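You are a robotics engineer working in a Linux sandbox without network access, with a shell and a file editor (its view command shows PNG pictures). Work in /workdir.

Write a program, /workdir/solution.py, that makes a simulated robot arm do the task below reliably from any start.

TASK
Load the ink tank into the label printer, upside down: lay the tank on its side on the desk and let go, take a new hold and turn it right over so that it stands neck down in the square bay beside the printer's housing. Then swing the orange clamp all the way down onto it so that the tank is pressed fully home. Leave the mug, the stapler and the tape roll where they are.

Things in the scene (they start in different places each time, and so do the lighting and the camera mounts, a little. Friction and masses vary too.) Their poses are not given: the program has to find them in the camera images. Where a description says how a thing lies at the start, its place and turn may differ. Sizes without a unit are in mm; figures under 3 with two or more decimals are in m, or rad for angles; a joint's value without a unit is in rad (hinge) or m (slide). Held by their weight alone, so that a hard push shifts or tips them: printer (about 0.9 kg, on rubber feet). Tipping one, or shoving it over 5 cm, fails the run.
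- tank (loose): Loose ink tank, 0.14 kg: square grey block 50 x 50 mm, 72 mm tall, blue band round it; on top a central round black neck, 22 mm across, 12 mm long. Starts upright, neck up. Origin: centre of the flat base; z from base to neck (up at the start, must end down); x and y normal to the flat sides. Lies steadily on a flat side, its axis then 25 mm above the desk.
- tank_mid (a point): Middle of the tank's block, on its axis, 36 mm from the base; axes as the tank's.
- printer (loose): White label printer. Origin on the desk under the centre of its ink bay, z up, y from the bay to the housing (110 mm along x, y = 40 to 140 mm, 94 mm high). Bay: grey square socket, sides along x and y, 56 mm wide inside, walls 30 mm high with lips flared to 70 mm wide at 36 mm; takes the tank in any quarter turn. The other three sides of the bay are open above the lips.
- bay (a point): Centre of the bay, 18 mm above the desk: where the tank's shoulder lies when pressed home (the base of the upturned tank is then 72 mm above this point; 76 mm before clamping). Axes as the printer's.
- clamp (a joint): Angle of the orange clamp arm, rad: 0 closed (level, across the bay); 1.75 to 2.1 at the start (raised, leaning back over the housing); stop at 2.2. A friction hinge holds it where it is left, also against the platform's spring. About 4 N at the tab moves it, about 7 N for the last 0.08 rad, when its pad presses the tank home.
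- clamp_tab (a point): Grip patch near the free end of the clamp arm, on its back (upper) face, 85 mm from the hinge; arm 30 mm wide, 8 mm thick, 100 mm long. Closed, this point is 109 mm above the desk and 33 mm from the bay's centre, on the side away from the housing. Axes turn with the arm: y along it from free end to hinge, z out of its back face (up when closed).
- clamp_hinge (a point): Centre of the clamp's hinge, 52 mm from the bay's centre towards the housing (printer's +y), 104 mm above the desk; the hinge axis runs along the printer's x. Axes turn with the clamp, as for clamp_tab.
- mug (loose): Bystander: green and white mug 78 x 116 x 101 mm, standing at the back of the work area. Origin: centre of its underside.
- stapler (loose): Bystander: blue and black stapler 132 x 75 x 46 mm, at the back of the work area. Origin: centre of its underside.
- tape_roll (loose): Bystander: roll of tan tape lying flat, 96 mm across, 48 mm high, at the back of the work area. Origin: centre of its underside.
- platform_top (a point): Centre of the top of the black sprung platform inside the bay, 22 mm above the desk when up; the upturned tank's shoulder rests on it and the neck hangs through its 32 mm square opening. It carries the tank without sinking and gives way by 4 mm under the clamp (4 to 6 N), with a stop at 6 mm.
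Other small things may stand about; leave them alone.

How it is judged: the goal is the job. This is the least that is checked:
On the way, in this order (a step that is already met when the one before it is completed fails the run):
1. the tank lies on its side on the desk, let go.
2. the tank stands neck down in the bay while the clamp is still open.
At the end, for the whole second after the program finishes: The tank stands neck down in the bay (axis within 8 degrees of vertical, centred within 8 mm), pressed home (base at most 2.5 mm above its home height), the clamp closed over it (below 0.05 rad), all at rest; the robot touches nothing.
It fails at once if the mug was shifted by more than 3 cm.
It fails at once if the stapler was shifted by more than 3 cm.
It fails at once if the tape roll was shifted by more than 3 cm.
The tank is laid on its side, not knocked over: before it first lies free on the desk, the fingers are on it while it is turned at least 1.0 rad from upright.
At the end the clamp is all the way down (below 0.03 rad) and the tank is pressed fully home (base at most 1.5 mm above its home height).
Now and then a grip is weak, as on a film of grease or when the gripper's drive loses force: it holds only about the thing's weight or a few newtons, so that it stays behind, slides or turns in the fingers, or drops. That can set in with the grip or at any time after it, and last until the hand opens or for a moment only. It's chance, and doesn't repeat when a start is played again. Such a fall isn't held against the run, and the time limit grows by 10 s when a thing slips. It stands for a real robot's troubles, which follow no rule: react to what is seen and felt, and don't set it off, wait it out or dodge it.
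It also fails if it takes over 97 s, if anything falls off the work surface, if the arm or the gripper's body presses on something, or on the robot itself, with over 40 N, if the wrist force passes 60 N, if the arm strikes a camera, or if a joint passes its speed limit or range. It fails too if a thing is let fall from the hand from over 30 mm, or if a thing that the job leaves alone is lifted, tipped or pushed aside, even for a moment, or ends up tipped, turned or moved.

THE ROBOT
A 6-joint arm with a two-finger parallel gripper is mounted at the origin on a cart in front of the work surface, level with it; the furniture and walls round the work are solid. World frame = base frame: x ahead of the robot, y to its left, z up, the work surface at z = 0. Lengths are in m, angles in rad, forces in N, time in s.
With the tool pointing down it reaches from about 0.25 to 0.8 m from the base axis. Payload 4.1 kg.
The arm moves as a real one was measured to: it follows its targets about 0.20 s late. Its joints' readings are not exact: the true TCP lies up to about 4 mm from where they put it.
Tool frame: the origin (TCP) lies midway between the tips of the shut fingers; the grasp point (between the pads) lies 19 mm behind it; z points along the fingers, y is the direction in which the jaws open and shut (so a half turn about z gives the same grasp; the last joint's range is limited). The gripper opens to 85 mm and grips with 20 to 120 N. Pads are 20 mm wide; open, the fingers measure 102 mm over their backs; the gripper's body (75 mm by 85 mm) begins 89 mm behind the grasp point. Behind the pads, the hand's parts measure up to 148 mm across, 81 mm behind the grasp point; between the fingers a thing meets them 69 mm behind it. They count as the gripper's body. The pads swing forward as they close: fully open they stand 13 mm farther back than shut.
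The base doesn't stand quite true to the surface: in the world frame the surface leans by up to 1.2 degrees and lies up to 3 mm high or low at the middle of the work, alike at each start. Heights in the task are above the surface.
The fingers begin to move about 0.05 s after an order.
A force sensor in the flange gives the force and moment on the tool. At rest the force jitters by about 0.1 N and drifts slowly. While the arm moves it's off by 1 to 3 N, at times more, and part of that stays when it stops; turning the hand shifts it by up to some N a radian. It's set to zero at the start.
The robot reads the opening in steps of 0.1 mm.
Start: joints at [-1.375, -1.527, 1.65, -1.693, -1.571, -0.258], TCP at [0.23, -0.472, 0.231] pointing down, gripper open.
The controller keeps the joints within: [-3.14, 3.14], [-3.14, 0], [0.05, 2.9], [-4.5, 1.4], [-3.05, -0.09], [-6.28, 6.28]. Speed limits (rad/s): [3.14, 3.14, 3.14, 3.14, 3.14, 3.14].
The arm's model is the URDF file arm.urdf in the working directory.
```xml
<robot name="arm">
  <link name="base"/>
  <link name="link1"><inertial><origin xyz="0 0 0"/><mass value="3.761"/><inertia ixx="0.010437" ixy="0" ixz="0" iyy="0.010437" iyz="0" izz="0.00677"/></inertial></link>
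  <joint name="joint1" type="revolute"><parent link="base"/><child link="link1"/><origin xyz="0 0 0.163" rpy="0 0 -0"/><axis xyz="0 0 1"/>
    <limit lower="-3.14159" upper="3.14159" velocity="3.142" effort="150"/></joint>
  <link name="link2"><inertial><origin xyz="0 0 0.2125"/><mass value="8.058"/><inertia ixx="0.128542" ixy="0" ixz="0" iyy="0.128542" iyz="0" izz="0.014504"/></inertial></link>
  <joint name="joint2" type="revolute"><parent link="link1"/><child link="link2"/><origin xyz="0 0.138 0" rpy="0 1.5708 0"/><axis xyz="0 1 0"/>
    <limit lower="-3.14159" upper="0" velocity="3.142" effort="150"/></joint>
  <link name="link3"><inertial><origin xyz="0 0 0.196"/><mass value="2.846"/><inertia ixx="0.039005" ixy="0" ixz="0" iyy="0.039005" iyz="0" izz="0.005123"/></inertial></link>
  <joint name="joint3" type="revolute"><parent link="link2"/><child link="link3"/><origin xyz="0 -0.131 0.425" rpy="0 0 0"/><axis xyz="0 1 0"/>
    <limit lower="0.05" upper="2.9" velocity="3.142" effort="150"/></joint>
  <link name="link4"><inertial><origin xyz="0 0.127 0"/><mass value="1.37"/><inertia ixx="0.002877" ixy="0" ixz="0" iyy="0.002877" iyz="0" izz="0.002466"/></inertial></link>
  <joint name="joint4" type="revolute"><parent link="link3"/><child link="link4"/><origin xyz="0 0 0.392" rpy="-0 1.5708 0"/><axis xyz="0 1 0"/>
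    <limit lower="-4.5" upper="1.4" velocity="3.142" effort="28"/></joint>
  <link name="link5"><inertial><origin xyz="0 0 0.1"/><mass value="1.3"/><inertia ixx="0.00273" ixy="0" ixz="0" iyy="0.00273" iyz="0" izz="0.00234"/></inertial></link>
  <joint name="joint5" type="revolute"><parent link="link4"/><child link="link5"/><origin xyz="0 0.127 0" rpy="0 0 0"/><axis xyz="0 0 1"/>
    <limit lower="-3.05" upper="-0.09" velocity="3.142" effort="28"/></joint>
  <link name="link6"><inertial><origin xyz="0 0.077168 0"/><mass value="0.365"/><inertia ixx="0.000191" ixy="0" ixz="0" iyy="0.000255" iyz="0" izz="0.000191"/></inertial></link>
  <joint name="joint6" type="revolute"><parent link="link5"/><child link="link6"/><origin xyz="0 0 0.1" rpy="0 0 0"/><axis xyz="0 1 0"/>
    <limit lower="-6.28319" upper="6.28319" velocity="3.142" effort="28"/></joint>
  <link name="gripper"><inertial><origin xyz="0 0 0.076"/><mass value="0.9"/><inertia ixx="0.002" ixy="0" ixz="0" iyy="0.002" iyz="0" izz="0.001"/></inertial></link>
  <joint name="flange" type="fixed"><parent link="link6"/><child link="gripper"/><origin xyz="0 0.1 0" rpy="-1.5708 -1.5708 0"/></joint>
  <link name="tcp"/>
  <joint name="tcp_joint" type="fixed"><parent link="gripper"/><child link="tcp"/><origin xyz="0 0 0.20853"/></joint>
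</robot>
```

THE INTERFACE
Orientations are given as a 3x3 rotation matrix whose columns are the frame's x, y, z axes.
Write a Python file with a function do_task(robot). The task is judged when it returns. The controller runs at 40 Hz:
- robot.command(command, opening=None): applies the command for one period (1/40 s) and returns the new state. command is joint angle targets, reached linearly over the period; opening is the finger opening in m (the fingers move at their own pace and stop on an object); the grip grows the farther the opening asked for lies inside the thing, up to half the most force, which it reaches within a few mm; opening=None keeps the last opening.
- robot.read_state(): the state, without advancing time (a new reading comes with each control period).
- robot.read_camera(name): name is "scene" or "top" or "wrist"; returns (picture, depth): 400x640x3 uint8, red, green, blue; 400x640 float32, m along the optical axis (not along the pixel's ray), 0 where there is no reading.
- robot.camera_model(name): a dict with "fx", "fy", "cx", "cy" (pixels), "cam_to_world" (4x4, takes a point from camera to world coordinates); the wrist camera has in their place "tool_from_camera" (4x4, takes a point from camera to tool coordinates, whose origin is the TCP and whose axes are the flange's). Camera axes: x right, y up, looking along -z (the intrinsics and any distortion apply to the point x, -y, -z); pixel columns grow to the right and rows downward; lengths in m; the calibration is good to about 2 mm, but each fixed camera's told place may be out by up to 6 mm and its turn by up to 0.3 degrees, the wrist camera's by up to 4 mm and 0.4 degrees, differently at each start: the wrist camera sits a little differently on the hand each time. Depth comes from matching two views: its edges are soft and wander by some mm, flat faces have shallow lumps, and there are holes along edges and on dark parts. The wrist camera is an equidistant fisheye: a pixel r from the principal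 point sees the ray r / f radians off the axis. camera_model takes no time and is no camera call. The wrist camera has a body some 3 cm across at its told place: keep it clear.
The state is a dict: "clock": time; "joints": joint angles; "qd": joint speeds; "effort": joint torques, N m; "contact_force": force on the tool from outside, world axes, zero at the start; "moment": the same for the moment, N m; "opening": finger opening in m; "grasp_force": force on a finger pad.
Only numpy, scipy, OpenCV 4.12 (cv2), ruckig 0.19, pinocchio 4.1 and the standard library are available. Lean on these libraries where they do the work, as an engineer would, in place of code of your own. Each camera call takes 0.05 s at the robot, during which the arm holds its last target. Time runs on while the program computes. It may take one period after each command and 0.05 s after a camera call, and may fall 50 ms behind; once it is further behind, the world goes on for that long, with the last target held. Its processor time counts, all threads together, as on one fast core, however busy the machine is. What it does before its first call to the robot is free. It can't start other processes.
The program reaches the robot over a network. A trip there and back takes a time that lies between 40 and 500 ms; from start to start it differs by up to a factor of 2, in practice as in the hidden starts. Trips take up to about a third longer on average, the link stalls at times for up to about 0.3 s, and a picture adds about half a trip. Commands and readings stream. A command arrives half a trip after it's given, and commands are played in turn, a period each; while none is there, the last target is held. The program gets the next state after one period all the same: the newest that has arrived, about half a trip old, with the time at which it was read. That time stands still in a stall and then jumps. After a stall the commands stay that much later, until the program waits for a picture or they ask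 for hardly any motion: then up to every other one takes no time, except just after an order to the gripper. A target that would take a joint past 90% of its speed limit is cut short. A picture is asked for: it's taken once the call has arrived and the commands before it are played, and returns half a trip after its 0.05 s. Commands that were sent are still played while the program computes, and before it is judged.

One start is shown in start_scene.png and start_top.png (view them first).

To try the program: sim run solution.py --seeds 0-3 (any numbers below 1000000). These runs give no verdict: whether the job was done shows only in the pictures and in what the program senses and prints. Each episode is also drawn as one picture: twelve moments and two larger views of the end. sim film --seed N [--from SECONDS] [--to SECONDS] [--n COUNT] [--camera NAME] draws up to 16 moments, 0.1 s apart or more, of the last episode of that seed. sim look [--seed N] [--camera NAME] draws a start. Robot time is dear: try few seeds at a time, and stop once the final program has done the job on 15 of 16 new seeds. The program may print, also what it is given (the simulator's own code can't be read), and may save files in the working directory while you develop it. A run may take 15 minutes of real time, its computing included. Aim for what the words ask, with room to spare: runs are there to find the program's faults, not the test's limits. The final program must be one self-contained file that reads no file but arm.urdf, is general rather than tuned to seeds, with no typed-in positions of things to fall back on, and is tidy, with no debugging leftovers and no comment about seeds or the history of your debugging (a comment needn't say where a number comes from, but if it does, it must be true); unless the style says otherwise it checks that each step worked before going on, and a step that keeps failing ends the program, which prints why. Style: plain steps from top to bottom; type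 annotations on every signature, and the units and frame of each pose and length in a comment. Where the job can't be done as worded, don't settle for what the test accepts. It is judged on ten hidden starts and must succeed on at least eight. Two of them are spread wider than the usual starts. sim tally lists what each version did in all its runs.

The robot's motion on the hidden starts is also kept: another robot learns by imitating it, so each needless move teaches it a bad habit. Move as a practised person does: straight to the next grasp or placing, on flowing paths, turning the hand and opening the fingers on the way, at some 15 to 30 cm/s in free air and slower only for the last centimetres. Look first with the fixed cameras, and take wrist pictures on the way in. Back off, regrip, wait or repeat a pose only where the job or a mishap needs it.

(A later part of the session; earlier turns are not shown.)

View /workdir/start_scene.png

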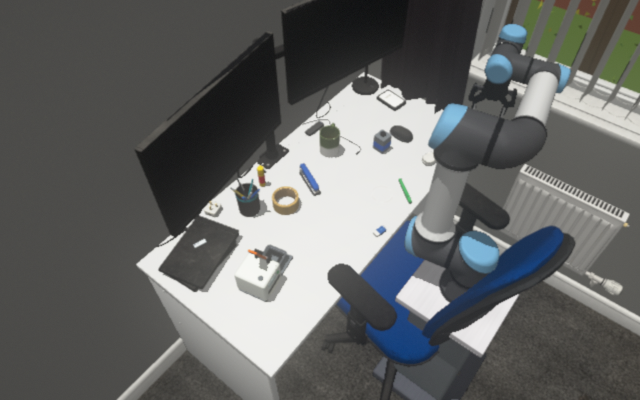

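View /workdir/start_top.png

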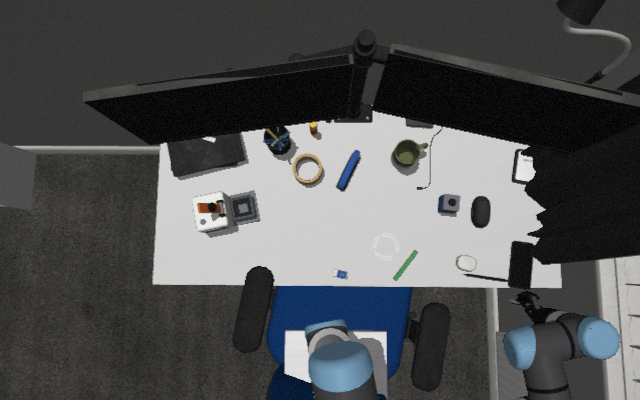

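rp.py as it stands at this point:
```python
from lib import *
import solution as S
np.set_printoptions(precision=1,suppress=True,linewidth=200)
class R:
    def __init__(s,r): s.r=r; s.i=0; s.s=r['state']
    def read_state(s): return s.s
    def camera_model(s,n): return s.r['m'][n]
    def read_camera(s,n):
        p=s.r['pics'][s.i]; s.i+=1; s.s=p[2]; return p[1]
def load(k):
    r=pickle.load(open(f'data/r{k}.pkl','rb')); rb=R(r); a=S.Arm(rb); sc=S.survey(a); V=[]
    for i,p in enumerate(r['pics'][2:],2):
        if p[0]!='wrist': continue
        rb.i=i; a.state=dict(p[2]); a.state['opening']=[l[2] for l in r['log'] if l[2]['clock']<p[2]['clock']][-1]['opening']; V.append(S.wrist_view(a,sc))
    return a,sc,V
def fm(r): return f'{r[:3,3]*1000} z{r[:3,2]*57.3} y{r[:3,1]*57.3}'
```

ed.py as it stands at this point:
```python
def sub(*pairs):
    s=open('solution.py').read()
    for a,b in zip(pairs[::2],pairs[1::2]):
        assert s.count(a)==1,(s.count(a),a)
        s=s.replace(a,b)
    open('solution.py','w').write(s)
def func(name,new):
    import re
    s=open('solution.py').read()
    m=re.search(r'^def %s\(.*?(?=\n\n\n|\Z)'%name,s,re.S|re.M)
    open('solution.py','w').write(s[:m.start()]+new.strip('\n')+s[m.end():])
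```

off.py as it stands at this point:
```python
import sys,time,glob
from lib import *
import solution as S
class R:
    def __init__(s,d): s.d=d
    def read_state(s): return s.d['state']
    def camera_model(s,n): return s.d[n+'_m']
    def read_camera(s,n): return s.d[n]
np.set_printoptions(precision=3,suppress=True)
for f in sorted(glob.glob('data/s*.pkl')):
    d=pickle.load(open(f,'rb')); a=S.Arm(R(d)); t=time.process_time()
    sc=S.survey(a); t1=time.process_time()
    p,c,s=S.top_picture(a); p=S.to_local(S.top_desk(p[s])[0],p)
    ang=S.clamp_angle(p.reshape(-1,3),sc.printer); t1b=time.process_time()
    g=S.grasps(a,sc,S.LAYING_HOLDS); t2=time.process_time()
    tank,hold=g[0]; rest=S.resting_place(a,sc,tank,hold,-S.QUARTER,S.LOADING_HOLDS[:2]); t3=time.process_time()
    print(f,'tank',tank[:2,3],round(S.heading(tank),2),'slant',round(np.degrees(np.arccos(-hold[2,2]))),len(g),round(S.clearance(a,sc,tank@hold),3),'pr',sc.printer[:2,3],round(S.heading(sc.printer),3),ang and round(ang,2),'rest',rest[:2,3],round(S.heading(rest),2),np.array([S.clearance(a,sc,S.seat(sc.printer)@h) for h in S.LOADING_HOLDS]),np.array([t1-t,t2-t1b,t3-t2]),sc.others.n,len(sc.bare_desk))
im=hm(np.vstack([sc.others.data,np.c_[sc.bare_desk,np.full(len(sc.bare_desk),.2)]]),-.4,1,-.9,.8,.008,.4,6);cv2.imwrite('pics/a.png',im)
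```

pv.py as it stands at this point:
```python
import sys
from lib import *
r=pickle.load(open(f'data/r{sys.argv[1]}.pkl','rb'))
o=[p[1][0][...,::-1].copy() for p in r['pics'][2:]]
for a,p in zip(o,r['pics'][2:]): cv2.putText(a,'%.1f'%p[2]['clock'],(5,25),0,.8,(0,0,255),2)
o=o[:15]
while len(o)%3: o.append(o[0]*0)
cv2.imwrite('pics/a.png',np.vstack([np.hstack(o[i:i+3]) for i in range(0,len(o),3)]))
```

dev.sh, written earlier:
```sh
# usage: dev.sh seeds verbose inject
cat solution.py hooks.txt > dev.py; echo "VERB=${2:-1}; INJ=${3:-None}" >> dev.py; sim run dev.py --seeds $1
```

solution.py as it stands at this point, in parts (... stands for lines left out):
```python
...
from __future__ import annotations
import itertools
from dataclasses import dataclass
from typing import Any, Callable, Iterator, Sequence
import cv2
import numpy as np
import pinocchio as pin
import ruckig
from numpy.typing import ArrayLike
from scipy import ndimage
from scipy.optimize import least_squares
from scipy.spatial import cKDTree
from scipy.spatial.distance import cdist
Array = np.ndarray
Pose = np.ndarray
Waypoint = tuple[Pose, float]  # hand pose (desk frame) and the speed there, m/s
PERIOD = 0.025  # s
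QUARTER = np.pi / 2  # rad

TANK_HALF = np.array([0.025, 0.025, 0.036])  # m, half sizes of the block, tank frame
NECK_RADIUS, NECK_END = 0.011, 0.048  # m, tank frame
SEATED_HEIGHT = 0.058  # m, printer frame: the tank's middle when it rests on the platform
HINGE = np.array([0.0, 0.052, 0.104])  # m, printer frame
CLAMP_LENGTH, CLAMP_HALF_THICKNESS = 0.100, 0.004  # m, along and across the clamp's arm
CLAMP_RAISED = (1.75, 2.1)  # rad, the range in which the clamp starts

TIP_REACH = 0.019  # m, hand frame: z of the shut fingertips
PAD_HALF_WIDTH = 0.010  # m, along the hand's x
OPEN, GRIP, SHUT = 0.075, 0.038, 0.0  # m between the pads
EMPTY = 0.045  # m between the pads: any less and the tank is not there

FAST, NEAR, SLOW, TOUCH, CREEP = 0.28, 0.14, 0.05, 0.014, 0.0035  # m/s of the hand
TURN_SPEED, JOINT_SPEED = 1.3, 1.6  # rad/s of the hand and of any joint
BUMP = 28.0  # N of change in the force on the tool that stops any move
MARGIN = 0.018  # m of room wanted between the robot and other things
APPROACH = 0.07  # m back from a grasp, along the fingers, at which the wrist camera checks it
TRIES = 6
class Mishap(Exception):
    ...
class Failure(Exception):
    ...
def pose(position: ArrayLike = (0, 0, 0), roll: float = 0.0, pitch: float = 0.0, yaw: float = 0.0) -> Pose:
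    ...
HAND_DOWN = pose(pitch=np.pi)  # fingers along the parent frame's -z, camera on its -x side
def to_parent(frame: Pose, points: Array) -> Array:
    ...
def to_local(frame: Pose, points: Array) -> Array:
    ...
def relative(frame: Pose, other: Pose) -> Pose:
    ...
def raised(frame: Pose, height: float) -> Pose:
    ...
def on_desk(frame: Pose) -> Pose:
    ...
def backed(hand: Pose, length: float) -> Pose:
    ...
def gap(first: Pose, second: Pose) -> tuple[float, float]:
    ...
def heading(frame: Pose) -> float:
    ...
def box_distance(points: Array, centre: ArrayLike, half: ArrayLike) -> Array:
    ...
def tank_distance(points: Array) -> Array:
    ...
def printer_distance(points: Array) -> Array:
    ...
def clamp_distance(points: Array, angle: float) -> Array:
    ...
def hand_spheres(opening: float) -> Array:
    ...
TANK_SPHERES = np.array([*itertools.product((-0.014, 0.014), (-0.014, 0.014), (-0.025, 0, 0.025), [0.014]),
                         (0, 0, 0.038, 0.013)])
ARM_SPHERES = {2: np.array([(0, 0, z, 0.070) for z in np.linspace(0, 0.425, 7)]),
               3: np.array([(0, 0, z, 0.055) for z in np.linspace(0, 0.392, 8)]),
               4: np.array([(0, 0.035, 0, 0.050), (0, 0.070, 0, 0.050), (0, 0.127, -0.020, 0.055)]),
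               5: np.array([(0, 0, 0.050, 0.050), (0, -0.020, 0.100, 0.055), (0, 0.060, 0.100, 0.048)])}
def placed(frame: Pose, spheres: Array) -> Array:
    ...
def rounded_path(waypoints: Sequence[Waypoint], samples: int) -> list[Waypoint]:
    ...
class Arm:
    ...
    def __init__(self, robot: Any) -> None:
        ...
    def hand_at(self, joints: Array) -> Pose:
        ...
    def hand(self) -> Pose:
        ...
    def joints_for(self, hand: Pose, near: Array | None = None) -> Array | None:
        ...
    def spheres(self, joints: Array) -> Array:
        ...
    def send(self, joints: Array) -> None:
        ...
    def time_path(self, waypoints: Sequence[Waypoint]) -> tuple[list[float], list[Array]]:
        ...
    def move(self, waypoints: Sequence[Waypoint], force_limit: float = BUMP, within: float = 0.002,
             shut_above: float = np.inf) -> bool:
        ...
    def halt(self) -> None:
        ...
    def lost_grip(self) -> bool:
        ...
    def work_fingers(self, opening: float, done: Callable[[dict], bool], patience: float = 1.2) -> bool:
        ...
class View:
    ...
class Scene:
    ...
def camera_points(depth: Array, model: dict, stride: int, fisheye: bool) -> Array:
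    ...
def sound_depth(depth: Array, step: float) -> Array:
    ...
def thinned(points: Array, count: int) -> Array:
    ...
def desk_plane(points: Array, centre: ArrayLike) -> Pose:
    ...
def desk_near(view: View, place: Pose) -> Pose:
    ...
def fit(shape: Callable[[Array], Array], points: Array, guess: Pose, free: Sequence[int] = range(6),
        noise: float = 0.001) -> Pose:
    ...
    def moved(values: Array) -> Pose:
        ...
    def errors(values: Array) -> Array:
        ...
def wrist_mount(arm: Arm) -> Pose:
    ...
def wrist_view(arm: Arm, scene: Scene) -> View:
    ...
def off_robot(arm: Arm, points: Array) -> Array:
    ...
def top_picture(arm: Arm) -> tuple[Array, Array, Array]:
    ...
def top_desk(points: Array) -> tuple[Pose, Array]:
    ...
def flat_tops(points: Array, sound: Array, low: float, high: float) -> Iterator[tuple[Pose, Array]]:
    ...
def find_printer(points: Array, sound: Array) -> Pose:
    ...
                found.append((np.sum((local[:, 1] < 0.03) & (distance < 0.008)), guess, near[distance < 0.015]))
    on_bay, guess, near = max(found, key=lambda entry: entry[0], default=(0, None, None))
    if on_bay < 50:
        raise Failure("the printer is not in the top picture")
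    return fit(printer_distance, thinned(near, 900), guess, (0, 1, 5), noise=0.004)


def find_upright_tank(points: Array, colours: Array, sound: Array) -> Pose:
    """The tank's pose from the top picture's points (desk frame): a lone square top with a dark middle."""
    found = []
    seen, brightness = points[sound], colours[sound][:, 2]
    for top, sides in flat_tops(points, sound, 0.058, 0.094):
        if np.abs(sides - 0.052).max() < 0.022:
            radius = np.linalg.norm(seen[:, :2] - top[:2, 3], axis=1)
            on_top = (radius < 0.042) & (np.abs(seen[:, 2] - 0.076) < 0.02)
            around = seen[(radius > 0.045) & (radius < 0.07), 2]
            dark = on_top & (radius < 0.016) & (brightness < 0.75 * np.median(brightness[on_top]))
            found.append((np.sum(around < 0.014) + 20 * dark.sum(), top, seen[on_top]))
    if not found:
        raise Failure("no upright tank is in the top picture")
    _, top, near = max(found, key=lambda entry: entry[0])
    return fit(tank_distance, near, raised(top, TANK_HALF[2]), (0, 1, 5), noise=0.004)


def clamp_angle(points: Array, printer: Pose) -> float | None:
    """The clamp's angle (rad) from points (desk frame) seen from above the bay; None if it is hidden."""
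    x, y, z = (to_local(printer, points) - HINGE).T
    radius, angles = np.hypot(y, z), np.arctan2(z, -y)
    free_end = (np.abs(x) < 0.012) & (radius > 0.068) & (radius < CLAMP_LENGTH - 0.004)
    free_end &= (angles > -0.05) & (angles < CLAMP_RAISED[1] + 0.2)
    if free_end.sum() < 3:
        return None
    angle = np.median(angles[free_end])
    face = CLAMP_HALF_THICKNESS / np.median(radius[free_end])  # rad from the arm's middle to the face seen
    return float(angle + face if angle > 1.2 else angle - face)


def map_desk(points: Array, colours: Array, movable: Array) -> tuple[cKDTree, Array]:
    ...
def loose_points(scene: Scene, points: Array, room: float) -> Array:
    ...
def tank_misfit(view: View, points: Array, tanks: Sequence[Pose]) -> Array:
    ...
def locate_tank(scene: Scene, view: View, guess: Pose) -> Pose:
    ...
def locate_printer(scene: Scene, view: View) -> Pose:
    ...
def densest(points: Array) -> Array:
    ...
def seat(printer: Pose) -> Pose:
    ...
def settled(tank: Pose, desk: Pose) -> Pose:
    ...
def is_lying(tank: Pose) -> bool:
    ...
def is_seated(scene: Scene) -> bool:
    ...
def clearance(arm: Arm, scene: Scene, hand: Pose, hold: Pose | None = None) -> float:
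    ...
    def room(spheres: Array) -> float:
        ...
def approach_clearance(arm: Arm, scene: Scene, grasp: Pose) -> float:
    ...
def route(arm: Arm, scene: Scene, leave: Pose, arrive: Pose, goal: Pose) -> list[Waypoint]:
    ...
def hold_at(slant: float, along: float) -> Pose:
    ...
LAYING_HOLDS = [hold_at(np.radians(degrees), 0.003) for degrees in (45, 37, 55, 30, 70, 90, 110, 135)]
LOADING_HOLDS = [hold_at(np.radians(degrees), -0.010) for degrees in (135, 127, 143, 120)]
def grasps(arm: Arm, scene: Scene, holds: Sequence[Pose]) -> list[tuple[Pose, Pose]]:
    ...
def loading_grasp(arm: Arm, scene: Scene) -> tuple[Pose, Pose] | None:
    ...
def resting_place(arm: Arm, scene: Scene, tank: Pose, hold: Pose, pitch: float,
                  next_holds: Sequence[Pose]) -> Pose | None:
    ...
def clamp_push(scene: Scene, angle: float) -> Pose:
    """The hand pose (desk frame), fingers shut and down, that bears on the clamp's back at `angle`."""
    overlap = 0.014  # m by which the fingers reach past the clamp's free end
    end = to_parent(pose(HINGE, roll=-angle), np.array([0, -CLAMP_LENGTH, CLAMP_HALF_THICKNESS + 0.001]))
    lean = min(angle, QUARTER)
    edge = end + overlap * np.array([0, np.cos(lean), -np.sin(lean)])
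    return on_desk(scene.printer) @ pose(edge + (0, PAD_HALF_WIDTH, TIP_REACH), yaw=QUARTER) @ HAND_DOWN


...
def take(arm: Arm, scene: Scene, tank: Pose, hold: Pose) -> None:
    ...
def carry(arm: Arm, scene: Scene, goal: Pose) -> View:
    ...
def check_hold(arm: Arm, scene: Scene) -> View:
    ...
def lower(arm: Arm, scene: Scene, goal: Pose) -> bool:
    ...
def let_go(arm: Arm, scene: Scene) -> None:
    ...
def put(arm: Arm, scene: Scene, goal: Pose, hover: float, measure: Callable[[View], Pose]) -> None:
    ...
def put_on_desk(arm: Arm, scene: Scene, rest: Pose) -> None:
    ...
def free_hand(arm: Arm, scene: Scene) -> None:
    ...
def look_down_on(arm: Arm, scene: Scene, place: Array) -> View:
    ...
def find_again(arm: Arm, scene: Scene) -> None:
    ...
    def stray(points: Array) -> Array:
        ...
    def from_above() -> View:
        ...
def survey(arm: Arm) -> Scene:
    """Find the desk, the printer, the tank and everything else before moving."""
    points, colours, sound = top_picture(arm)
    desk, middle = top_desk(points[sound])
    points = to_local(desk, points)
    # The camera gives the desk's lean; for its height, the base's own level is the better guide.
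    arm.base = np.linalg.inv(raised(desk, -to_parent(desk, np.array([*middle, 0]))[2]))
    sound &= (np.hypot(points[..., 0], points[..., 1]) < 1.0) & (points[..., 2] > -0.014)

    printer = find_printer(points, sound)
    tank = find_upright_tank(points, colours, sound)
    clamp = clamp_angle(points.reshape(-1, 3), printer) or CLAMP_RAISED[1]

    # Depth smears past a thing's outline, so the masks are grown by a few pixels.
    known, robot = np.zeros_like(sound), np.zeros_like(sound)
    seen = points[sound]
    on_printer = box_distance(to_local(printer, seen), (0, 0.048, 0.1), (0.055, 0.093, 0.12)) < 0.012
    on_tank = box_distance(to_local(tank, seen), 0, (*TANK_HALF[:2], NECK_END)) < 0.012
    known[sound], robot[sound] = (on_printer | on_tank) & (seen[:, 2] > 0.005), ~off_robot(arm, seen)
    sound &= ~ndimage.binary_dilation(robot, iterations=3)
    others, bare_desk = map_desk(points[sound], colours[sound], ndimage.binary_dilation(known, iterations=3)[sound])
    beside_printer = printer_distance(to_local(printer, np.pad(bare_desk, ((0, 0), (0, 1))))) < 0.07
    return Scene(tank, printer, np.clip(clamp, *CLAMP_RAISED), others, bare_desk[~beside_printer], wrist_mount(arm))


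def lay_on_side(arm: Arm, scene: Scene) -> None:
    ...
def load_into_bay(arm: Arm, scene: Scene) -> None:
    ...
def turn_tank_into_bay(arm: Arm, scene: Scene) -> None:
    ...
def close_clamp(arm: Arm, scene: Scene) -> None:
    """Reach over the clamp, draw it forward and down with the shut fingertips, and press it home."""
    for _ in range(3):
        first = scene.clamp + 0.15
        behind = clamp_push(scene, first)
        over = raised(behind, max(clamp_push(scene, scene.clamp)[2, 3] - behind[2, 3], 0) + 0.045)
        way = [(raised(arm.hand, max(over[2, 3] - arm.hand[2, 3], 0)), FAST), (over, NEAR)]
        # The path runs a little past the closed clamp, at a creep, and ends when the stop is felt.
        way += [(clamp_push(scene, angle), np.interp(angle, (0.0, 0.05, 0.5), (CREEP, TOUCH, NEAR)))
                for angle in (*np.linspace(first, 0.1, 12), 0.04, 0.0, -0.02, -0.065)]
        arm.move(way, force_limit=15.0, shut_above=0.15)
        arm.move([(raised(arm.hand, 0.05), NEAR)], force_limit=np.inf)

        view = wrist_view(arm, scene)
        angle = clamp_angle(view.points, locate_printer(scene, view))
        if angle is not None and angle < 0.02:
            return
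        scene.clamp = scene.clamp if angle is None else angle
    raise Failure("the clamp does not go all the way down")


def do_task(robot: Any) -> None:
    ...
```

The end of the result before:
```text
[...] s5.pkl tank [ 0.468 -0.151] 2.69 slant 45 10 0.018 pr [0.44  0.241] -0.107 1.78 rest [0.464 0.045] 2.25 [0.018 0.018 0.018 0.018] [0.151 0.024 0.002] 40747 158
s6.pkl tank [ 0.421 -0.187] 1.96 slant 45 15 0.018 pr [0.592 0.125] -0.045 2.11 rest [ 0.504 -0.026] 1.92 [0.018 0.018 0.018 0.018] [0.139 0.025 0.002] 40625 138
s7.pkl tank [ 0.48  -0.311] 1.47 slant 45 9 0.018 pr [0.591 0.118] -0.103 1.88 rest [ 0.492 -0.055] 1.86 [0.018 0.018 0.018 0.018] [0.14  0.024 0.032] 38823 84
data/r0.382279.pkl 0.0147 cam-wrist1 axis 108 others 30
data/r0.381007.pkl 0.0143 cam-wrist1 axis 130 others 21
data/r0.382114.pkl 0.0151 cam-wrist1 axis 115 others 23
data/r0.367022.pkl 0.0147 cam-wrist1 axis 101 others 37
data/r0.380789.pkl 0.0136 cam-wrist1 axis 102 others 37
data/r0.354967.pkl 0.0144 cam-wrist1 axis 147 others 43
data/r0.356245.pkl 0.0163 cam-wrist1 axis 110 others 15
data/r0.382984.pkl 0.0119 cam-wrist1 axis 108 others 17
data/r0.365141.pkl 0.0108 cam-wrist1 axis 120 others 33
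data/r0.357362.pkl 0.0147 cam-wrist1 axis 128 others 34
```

```bash
cd /workdir; export OMP_NUM_THREADS=1; cat > t6.py <<'E'
from rp import *
import glob
for f in sorted(glob.glob('data/r*.pkl')):
    a,sc,V=load(f[6:-4]); t=S.locate_tank(sc,V[0],sc.tank); a.robot.i=0
    p,c,s=S.top_picture(a); p=S.to_local(S.top_desk(p[s])[0],p)
    w=lambda x:round((x-S.heading(t)+np.pi/4)%(np.pi/2)-np.pi/4,2)
    r=np.linalg.norm(p[...,:2]-sc.tank[:2,3],axis=2); top=s&(r<.042)&(abs(p[...,2]-.076)<.02)
    v=c[...,2].astype('f4'); gy,gx=cv2.Scharr(v,-1,0,1),cv2.Scharr(v,-1,1,0)
    px=np.argwhere(top); A=np.linalg.lstsq(np.c_[px,np.ones(len(px))],p[top][:,:2],rcond=None)[0][:2]
    o=[]
    for it in(1,2):
      m=S.ndimage.binary_dilation(top,iterations=it); g=np.c_[gy[m],gx[m]]@np.linalg.inv(A).T@[1,1j]
      o+=[w(np.angle(np.sum(abs(g)**k*np.exp(4j*np.angle(g))))/4) for k in(1,2)]
    print(f,w(S.heading(sc.tank)),*o)
E
python3 t6.py
```

```text
data/r0.354967.pkl -0.01 -0.05 -0.05 -0.04 -0.04
data/r0.356245.pkl -0.04 -0.01 -0.01 0.01 0.01
data/r0.357362.pkl 0.0 -0.05 -0.06 -0.05 -0.06
data/r0.365141.pkl 0.05 -0.04 -0.03 -0.03 -0.02
data/r0.367022.pkl 0.08 -0.02 -0.02 -0.04 -0.04
data/r0.380789.pkl -0.01 -0.02 -0.02 -0.01 -0.01
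data/r0.381007.pkl -0.11 -0.02 -0.01 -0.02 -0.01
data/r0.382114.pkl -0.03 0.01 0.03 0.02 0.05
data/r0.382279.pkl -0.07 0.02 0.03 0.02 0.03
data/r0.382984.pkl -0.12 -0.03 -0.01 -0.02 0.01
```

```bash
cd /workdir; export OMP_NUM_THREADS=1; python3 - <<'E'
from ed import *
func('find_upright_tank','''
def square_yaw(points: Array, brightness: Array, patch: Array) -> float:
    """Turn (rad, desk frame) of the square thing under a mask, from the edges in the picture."""
    pixels = np.pad(np.argwhere(patch), ((0, 0), (0, 1)), constant_values=1)
    per_pixel = np.linalg.lstsq(pixels, points[patch][:, :2], rcond=None)[0][:2]  # m per row and per column
    region = ndimage.binary_dilation(patch, iterations=2)
    slopes = np.array([cv2.Scharr(brightness, cv2.CV_32F, dx, 1 - dx)[region] for dx in (0, 1)])
    edges = (1, 1j) @ np.linalg.solve(per_pixel, slopes)
    return float(np.angle(np.sum(np.abs(edges) * np.exp(4j * np.angle(edges)))) / 4)


def find_upright_tank(points: Array, colours: Array, sound: Array) -> Pose:
    """The tank's pose from the top picture's points (desk frame): a lone square top with a dark middle."""
    found = []
    heights, brightness = points[..., 2], colours[..., 2]
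    for top, sides in flat_tops(points, sound, 0.058, 0.094):
        if np.abs(sides - 0.052).max() < 0.022:
            radius = np.linalg.norm(points[..., :2] - top[:2, 3], axis=2)
            on_top = sound & (radius < 0.042) & (np.abs(heights - 0.076) < 0.02)
            desk_around = sound & (radius > 0.045) & (radius < 0.07) & (heights < 0.014)
            dark = on_top & (radius < 0.016) & (brightness < 0.75 * np.median(brightness[on_top]))
            found.append((desk_around.sum() + 20 * dark.sum(), top, on_top))
    if not found:
        raise Failure("no upright tank is in the top picture")
    _, top, on_top = max(found, key=lambda entry: entry[0])
    guess = pose((*top[:2, 3], TANK_HALF[2]), yaw=square_yaw(points, brightness, on_top))
    return fit(tank_distance, points[on_top], guess, (0, 1), noise=0.004)
''')
sub('''    angle = np.median(angles[free_end])
    face = CLAMP_HALF_THICKNESS / np.median(radius[free_end])  # rad from the arm's middle to the face seen
    return float(angle + face if angle > 1.2 else angle - face)''','''    angle = np.median(angles[free_end])
    face_seen = -CLAMP_HALF_THICKNESS if angle > 1.2 else CLAMP_BACK
    return float(angle - face_seen / np.median(radius[free_end]))''',
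"CLAMP_RAISED = (","CLAMP_BACK = 0.005  # m from the middle of the clamp's arm to the grip patch on its back\nCLAMP_RAISED = (",
"CLAMP_HALF_THICKNESS + 0.001","CLAMP_BACK","angle < 0.02:","angle < 0.018:")
E
python3 off.py | awk '{print $1,$6,$7,$8,$9,$10,$11}' | grep -v 0.018
sh dev.sh 10 0 "(1,0.42,0.45,0.056)"; sh dev.sh 22 0 "(1,1.6,0.25,0.056)";  sh dev.sh 11 0 "(2,1.1,0.25,0.056)"; sh dev.sh 45 0 "(2,2.1,0.25,0.056)"; sh dev.sh 37 0 "(2,0.9,0.6,0.0497)"
```

```text
data/s12.pkl 2.1 slant 45 8 0.013 pr
data/s22.pkl 2.72 slant 45 4 0.006 pr
data/s27.pkl 2.6 slant 45 5 0.011 pr
data/s48.pkl 2.27 slant 30 7 0.016 pr
seed 10: stopped at 12.18 s: the force at the wrist passed 60 N (12.18 s, 0.72 s of it while the program computed)
  peaks (forces smoothed over 0.04 s; joint_speed as a share of its limit): {'wrist_N': 60.2, 'joint_speed': 0.51}
  printed:
    0.1-0.1 clamp_angle 1.9392371892117026  cpu0.01
    0.5-4.8 take   dF[ 1.5  2.6 -1.1]
    Mishap at 6.3 s: the tank slipped out of the fingers.
seed 10 drawn, picture: /workdir/pics/film_60_10.png
1 run
seed 22: stopped at 7.33 s: the force at the wrist passed 60 N (7.33 s, 0.23 s of it while the program computed)
  peaks (forces smoothed over 0.04 s; joint_speed as a share of its limit): {'wrist_N': 60.54, 'joint_speed': 0.51}
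  printed:
    0.1-0.1 clamp_angle 1.9329917583361302  cpu0.01
    0.4-5.0 take   dF[ 0.5 -0.3  5. ]
    Mishap at 7.3 s: the tank met something while it was carried.
seed 22 drawn, picture: /workdir/pics/film_61_22.png
1 run
seed 11: ran (27.4 s, 0.79 s of it while the program computed)
  peaks (forces smoothed over 0.04 s; joint_speed as a share of its limit): {'wrist_N': 21.89, 'joint_speed': 0.51}
  printed:
    0.1-0.1 clamp_angle 1.8077245787564982  cpu0.01
    0.4-4.1 take   dF[-2.6  3.5  8. ]
    6.3-6.5 check_hold  [ 4.2 -0.4  2.1] z[-40.5  -0.5 -40.5] y[-0.7 57.3 -0.1] cpu0.02
    6.5-7.6 lower True  dF[-2.6 -1.2 10.1]
    7.9-10.4 take   dF[-3.4  9.3 18.8]
    Mishap at 12.3 s: the tank slipped out of the fingers.
    12.6-12.7 find_again   cpu0.17
    12.7-16.4 take   dF[-1.9 13.8 29.9]
    18.4-18.5 check_hold  [  3.9  -0.2 -10.1] z[-45.9  -1.5  34.2] y[-0.4 57.3  1.8] cpu0.21
    18.5-20.1 lower True  dF[-1.  -0.8  4. ]
    26.0-26.0 clamp_angle 0.007465269745166592  cpu0.00
    The tank is loaded and clamped.
    key 0.358319
seed 11 drawn, picture: /workdir/pics/film_62_11.png
1 run
seed 45: ran (33.17 s, 0.66 s of it while the program computed)
  peaks (forces smoothed over 0.04 s; joint_speed as a share of its limit): {'wrist_N': 41.85, 'joint_speed': 0.51}
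  printed:
    0.1-0.1 clamp_angle 1.9266895426597  cpu0.01
    0.5-4.7 take   dF[-4.4  2.2  1. ]
    7.1-7.2 check_hold  [ 4.5 -0.2  2.6] z[-40.4   0.1 -40.6] y[ 0.1 57.3  0.1] cpu0.02
    7.2-8.3 lower True  dF[-0.4 -0.8  4.3]
    8.7-11.4 take   dF[-4.2  3.8 11.4]
    13.5-13.7 check_hold  [ 29.7   1.1 -37.3] z[-50.6  -7.4  25.9] y[-9.1 56.6 -1.5] cpu0.17
    The tank shifted in the fingers or was stopped short; lining it up again.
    15.1-15.2 check_hold  [ 31.9   0.8 -36.5] z[-51.   -6.6  25.2] y[-8.  56.7 -1.5] cpu0.03
    15.2-16.2 lower False  dF[ -3.2 -16.6  22.3]
    The tank shifted in the fingers or was stopped short; lining it up again.
    Mishap at 16.3 s: the tank met something while it was carried.
    16.3-16.5 check_hold  [ 31.2   0.4 -37.5] z[-49.7  -5.8  27.9] y[-7.6 56.8 -1.7] cpu0.02
    18.5-18.7 check_hold  [ 31.4   1.3 -37.1] z[-50.5  -6.9  26.2] y[-8.2 56.7 -0.7] cpu0.02
    18.7-19.6 lower True  dF[-3.3  1.9 15.9]
    20.0-22.4 take   dF[-3.6  2.8 16.3]
    24.4-24.6 check_hold  [  4.    0.1 -10.4] z[-49.7  -0.3  28.6] y[-0.1 57.3  0.4] cpu0.02
    24.6-25.9 lower True  dF[-0.7 -0.6  3.8]
    31.8-31.8 clamp_angle 0.00354329466001934  cpu0.00
    The tank is loaded and clamped.
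    key 0.370357
seed 45 drawn, picture: /workdir/pics/film_63_45.png
1 run
seed 37: ran (22.32 s, 0.33 s of it while the program computed)
  peaks (forces smoothed over 0.04 s; joint_speed as a share of its limit): {'wrist_N': 20.7, 'joint_speed': 0.51}
  printed:
    0.1-0.1 clamp_angle 1.8679451019091495  cpu0.01
    0.4-4.3 take   dF[ 0.8 -4.1 -2.8]
    6.7-6.9 check_hold  [ 4.  -0.6  2.8] z[-40.5  -0.3 -40.6] y[-0.2 57.3 -0.2] cpu0.02
    6.9-8.0 lower True  dF[-0.1 -0.6  1. ]
    8.4-11.2 take   dF[-0.7  0.5 -5.5]
    13.3-13.5 check_hold  [  4.    0.2 -10.8] z[-40.5  -0.3  40.6] y[-0.3 57.3  0.1] cpu0.02
    13.5-14.8 lower True  dF[ 0.9 -0.  -0.4]
    20.9-20.9 clamp_angle 0.0015091359319692535  cpu0.00
    The tank is loaded and clamped.
    key 0.385432
seed 37 drawn, picture: /workdir/pics/film_64_37.png
1 run
```

```bash
cd /workdir; sim film --seed 10 --from 4.6 --to 12.1 --n 16 --camera wrist; sim film --seed 22 --from 5.8 --to 7.3 --n 16 --camera wrist; ls -t pics | head -3; python3 pv.py 0.370357; cp $(ls -t pics/part_*_10.png|head -1) pics/b.png; cp $(ls -t pics/part_*_22.png|head -1) pics/c.png
```

View /workdir/pics/b.png

View /workdir/pics/c.png

View /workdir/pics/a.png

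```text
picture: /workdir/pics/part_1_10.png
picture: /workdir/pics/part_2_22.png
part_2_22.png
part_1_10.png
film_64_37.png
```

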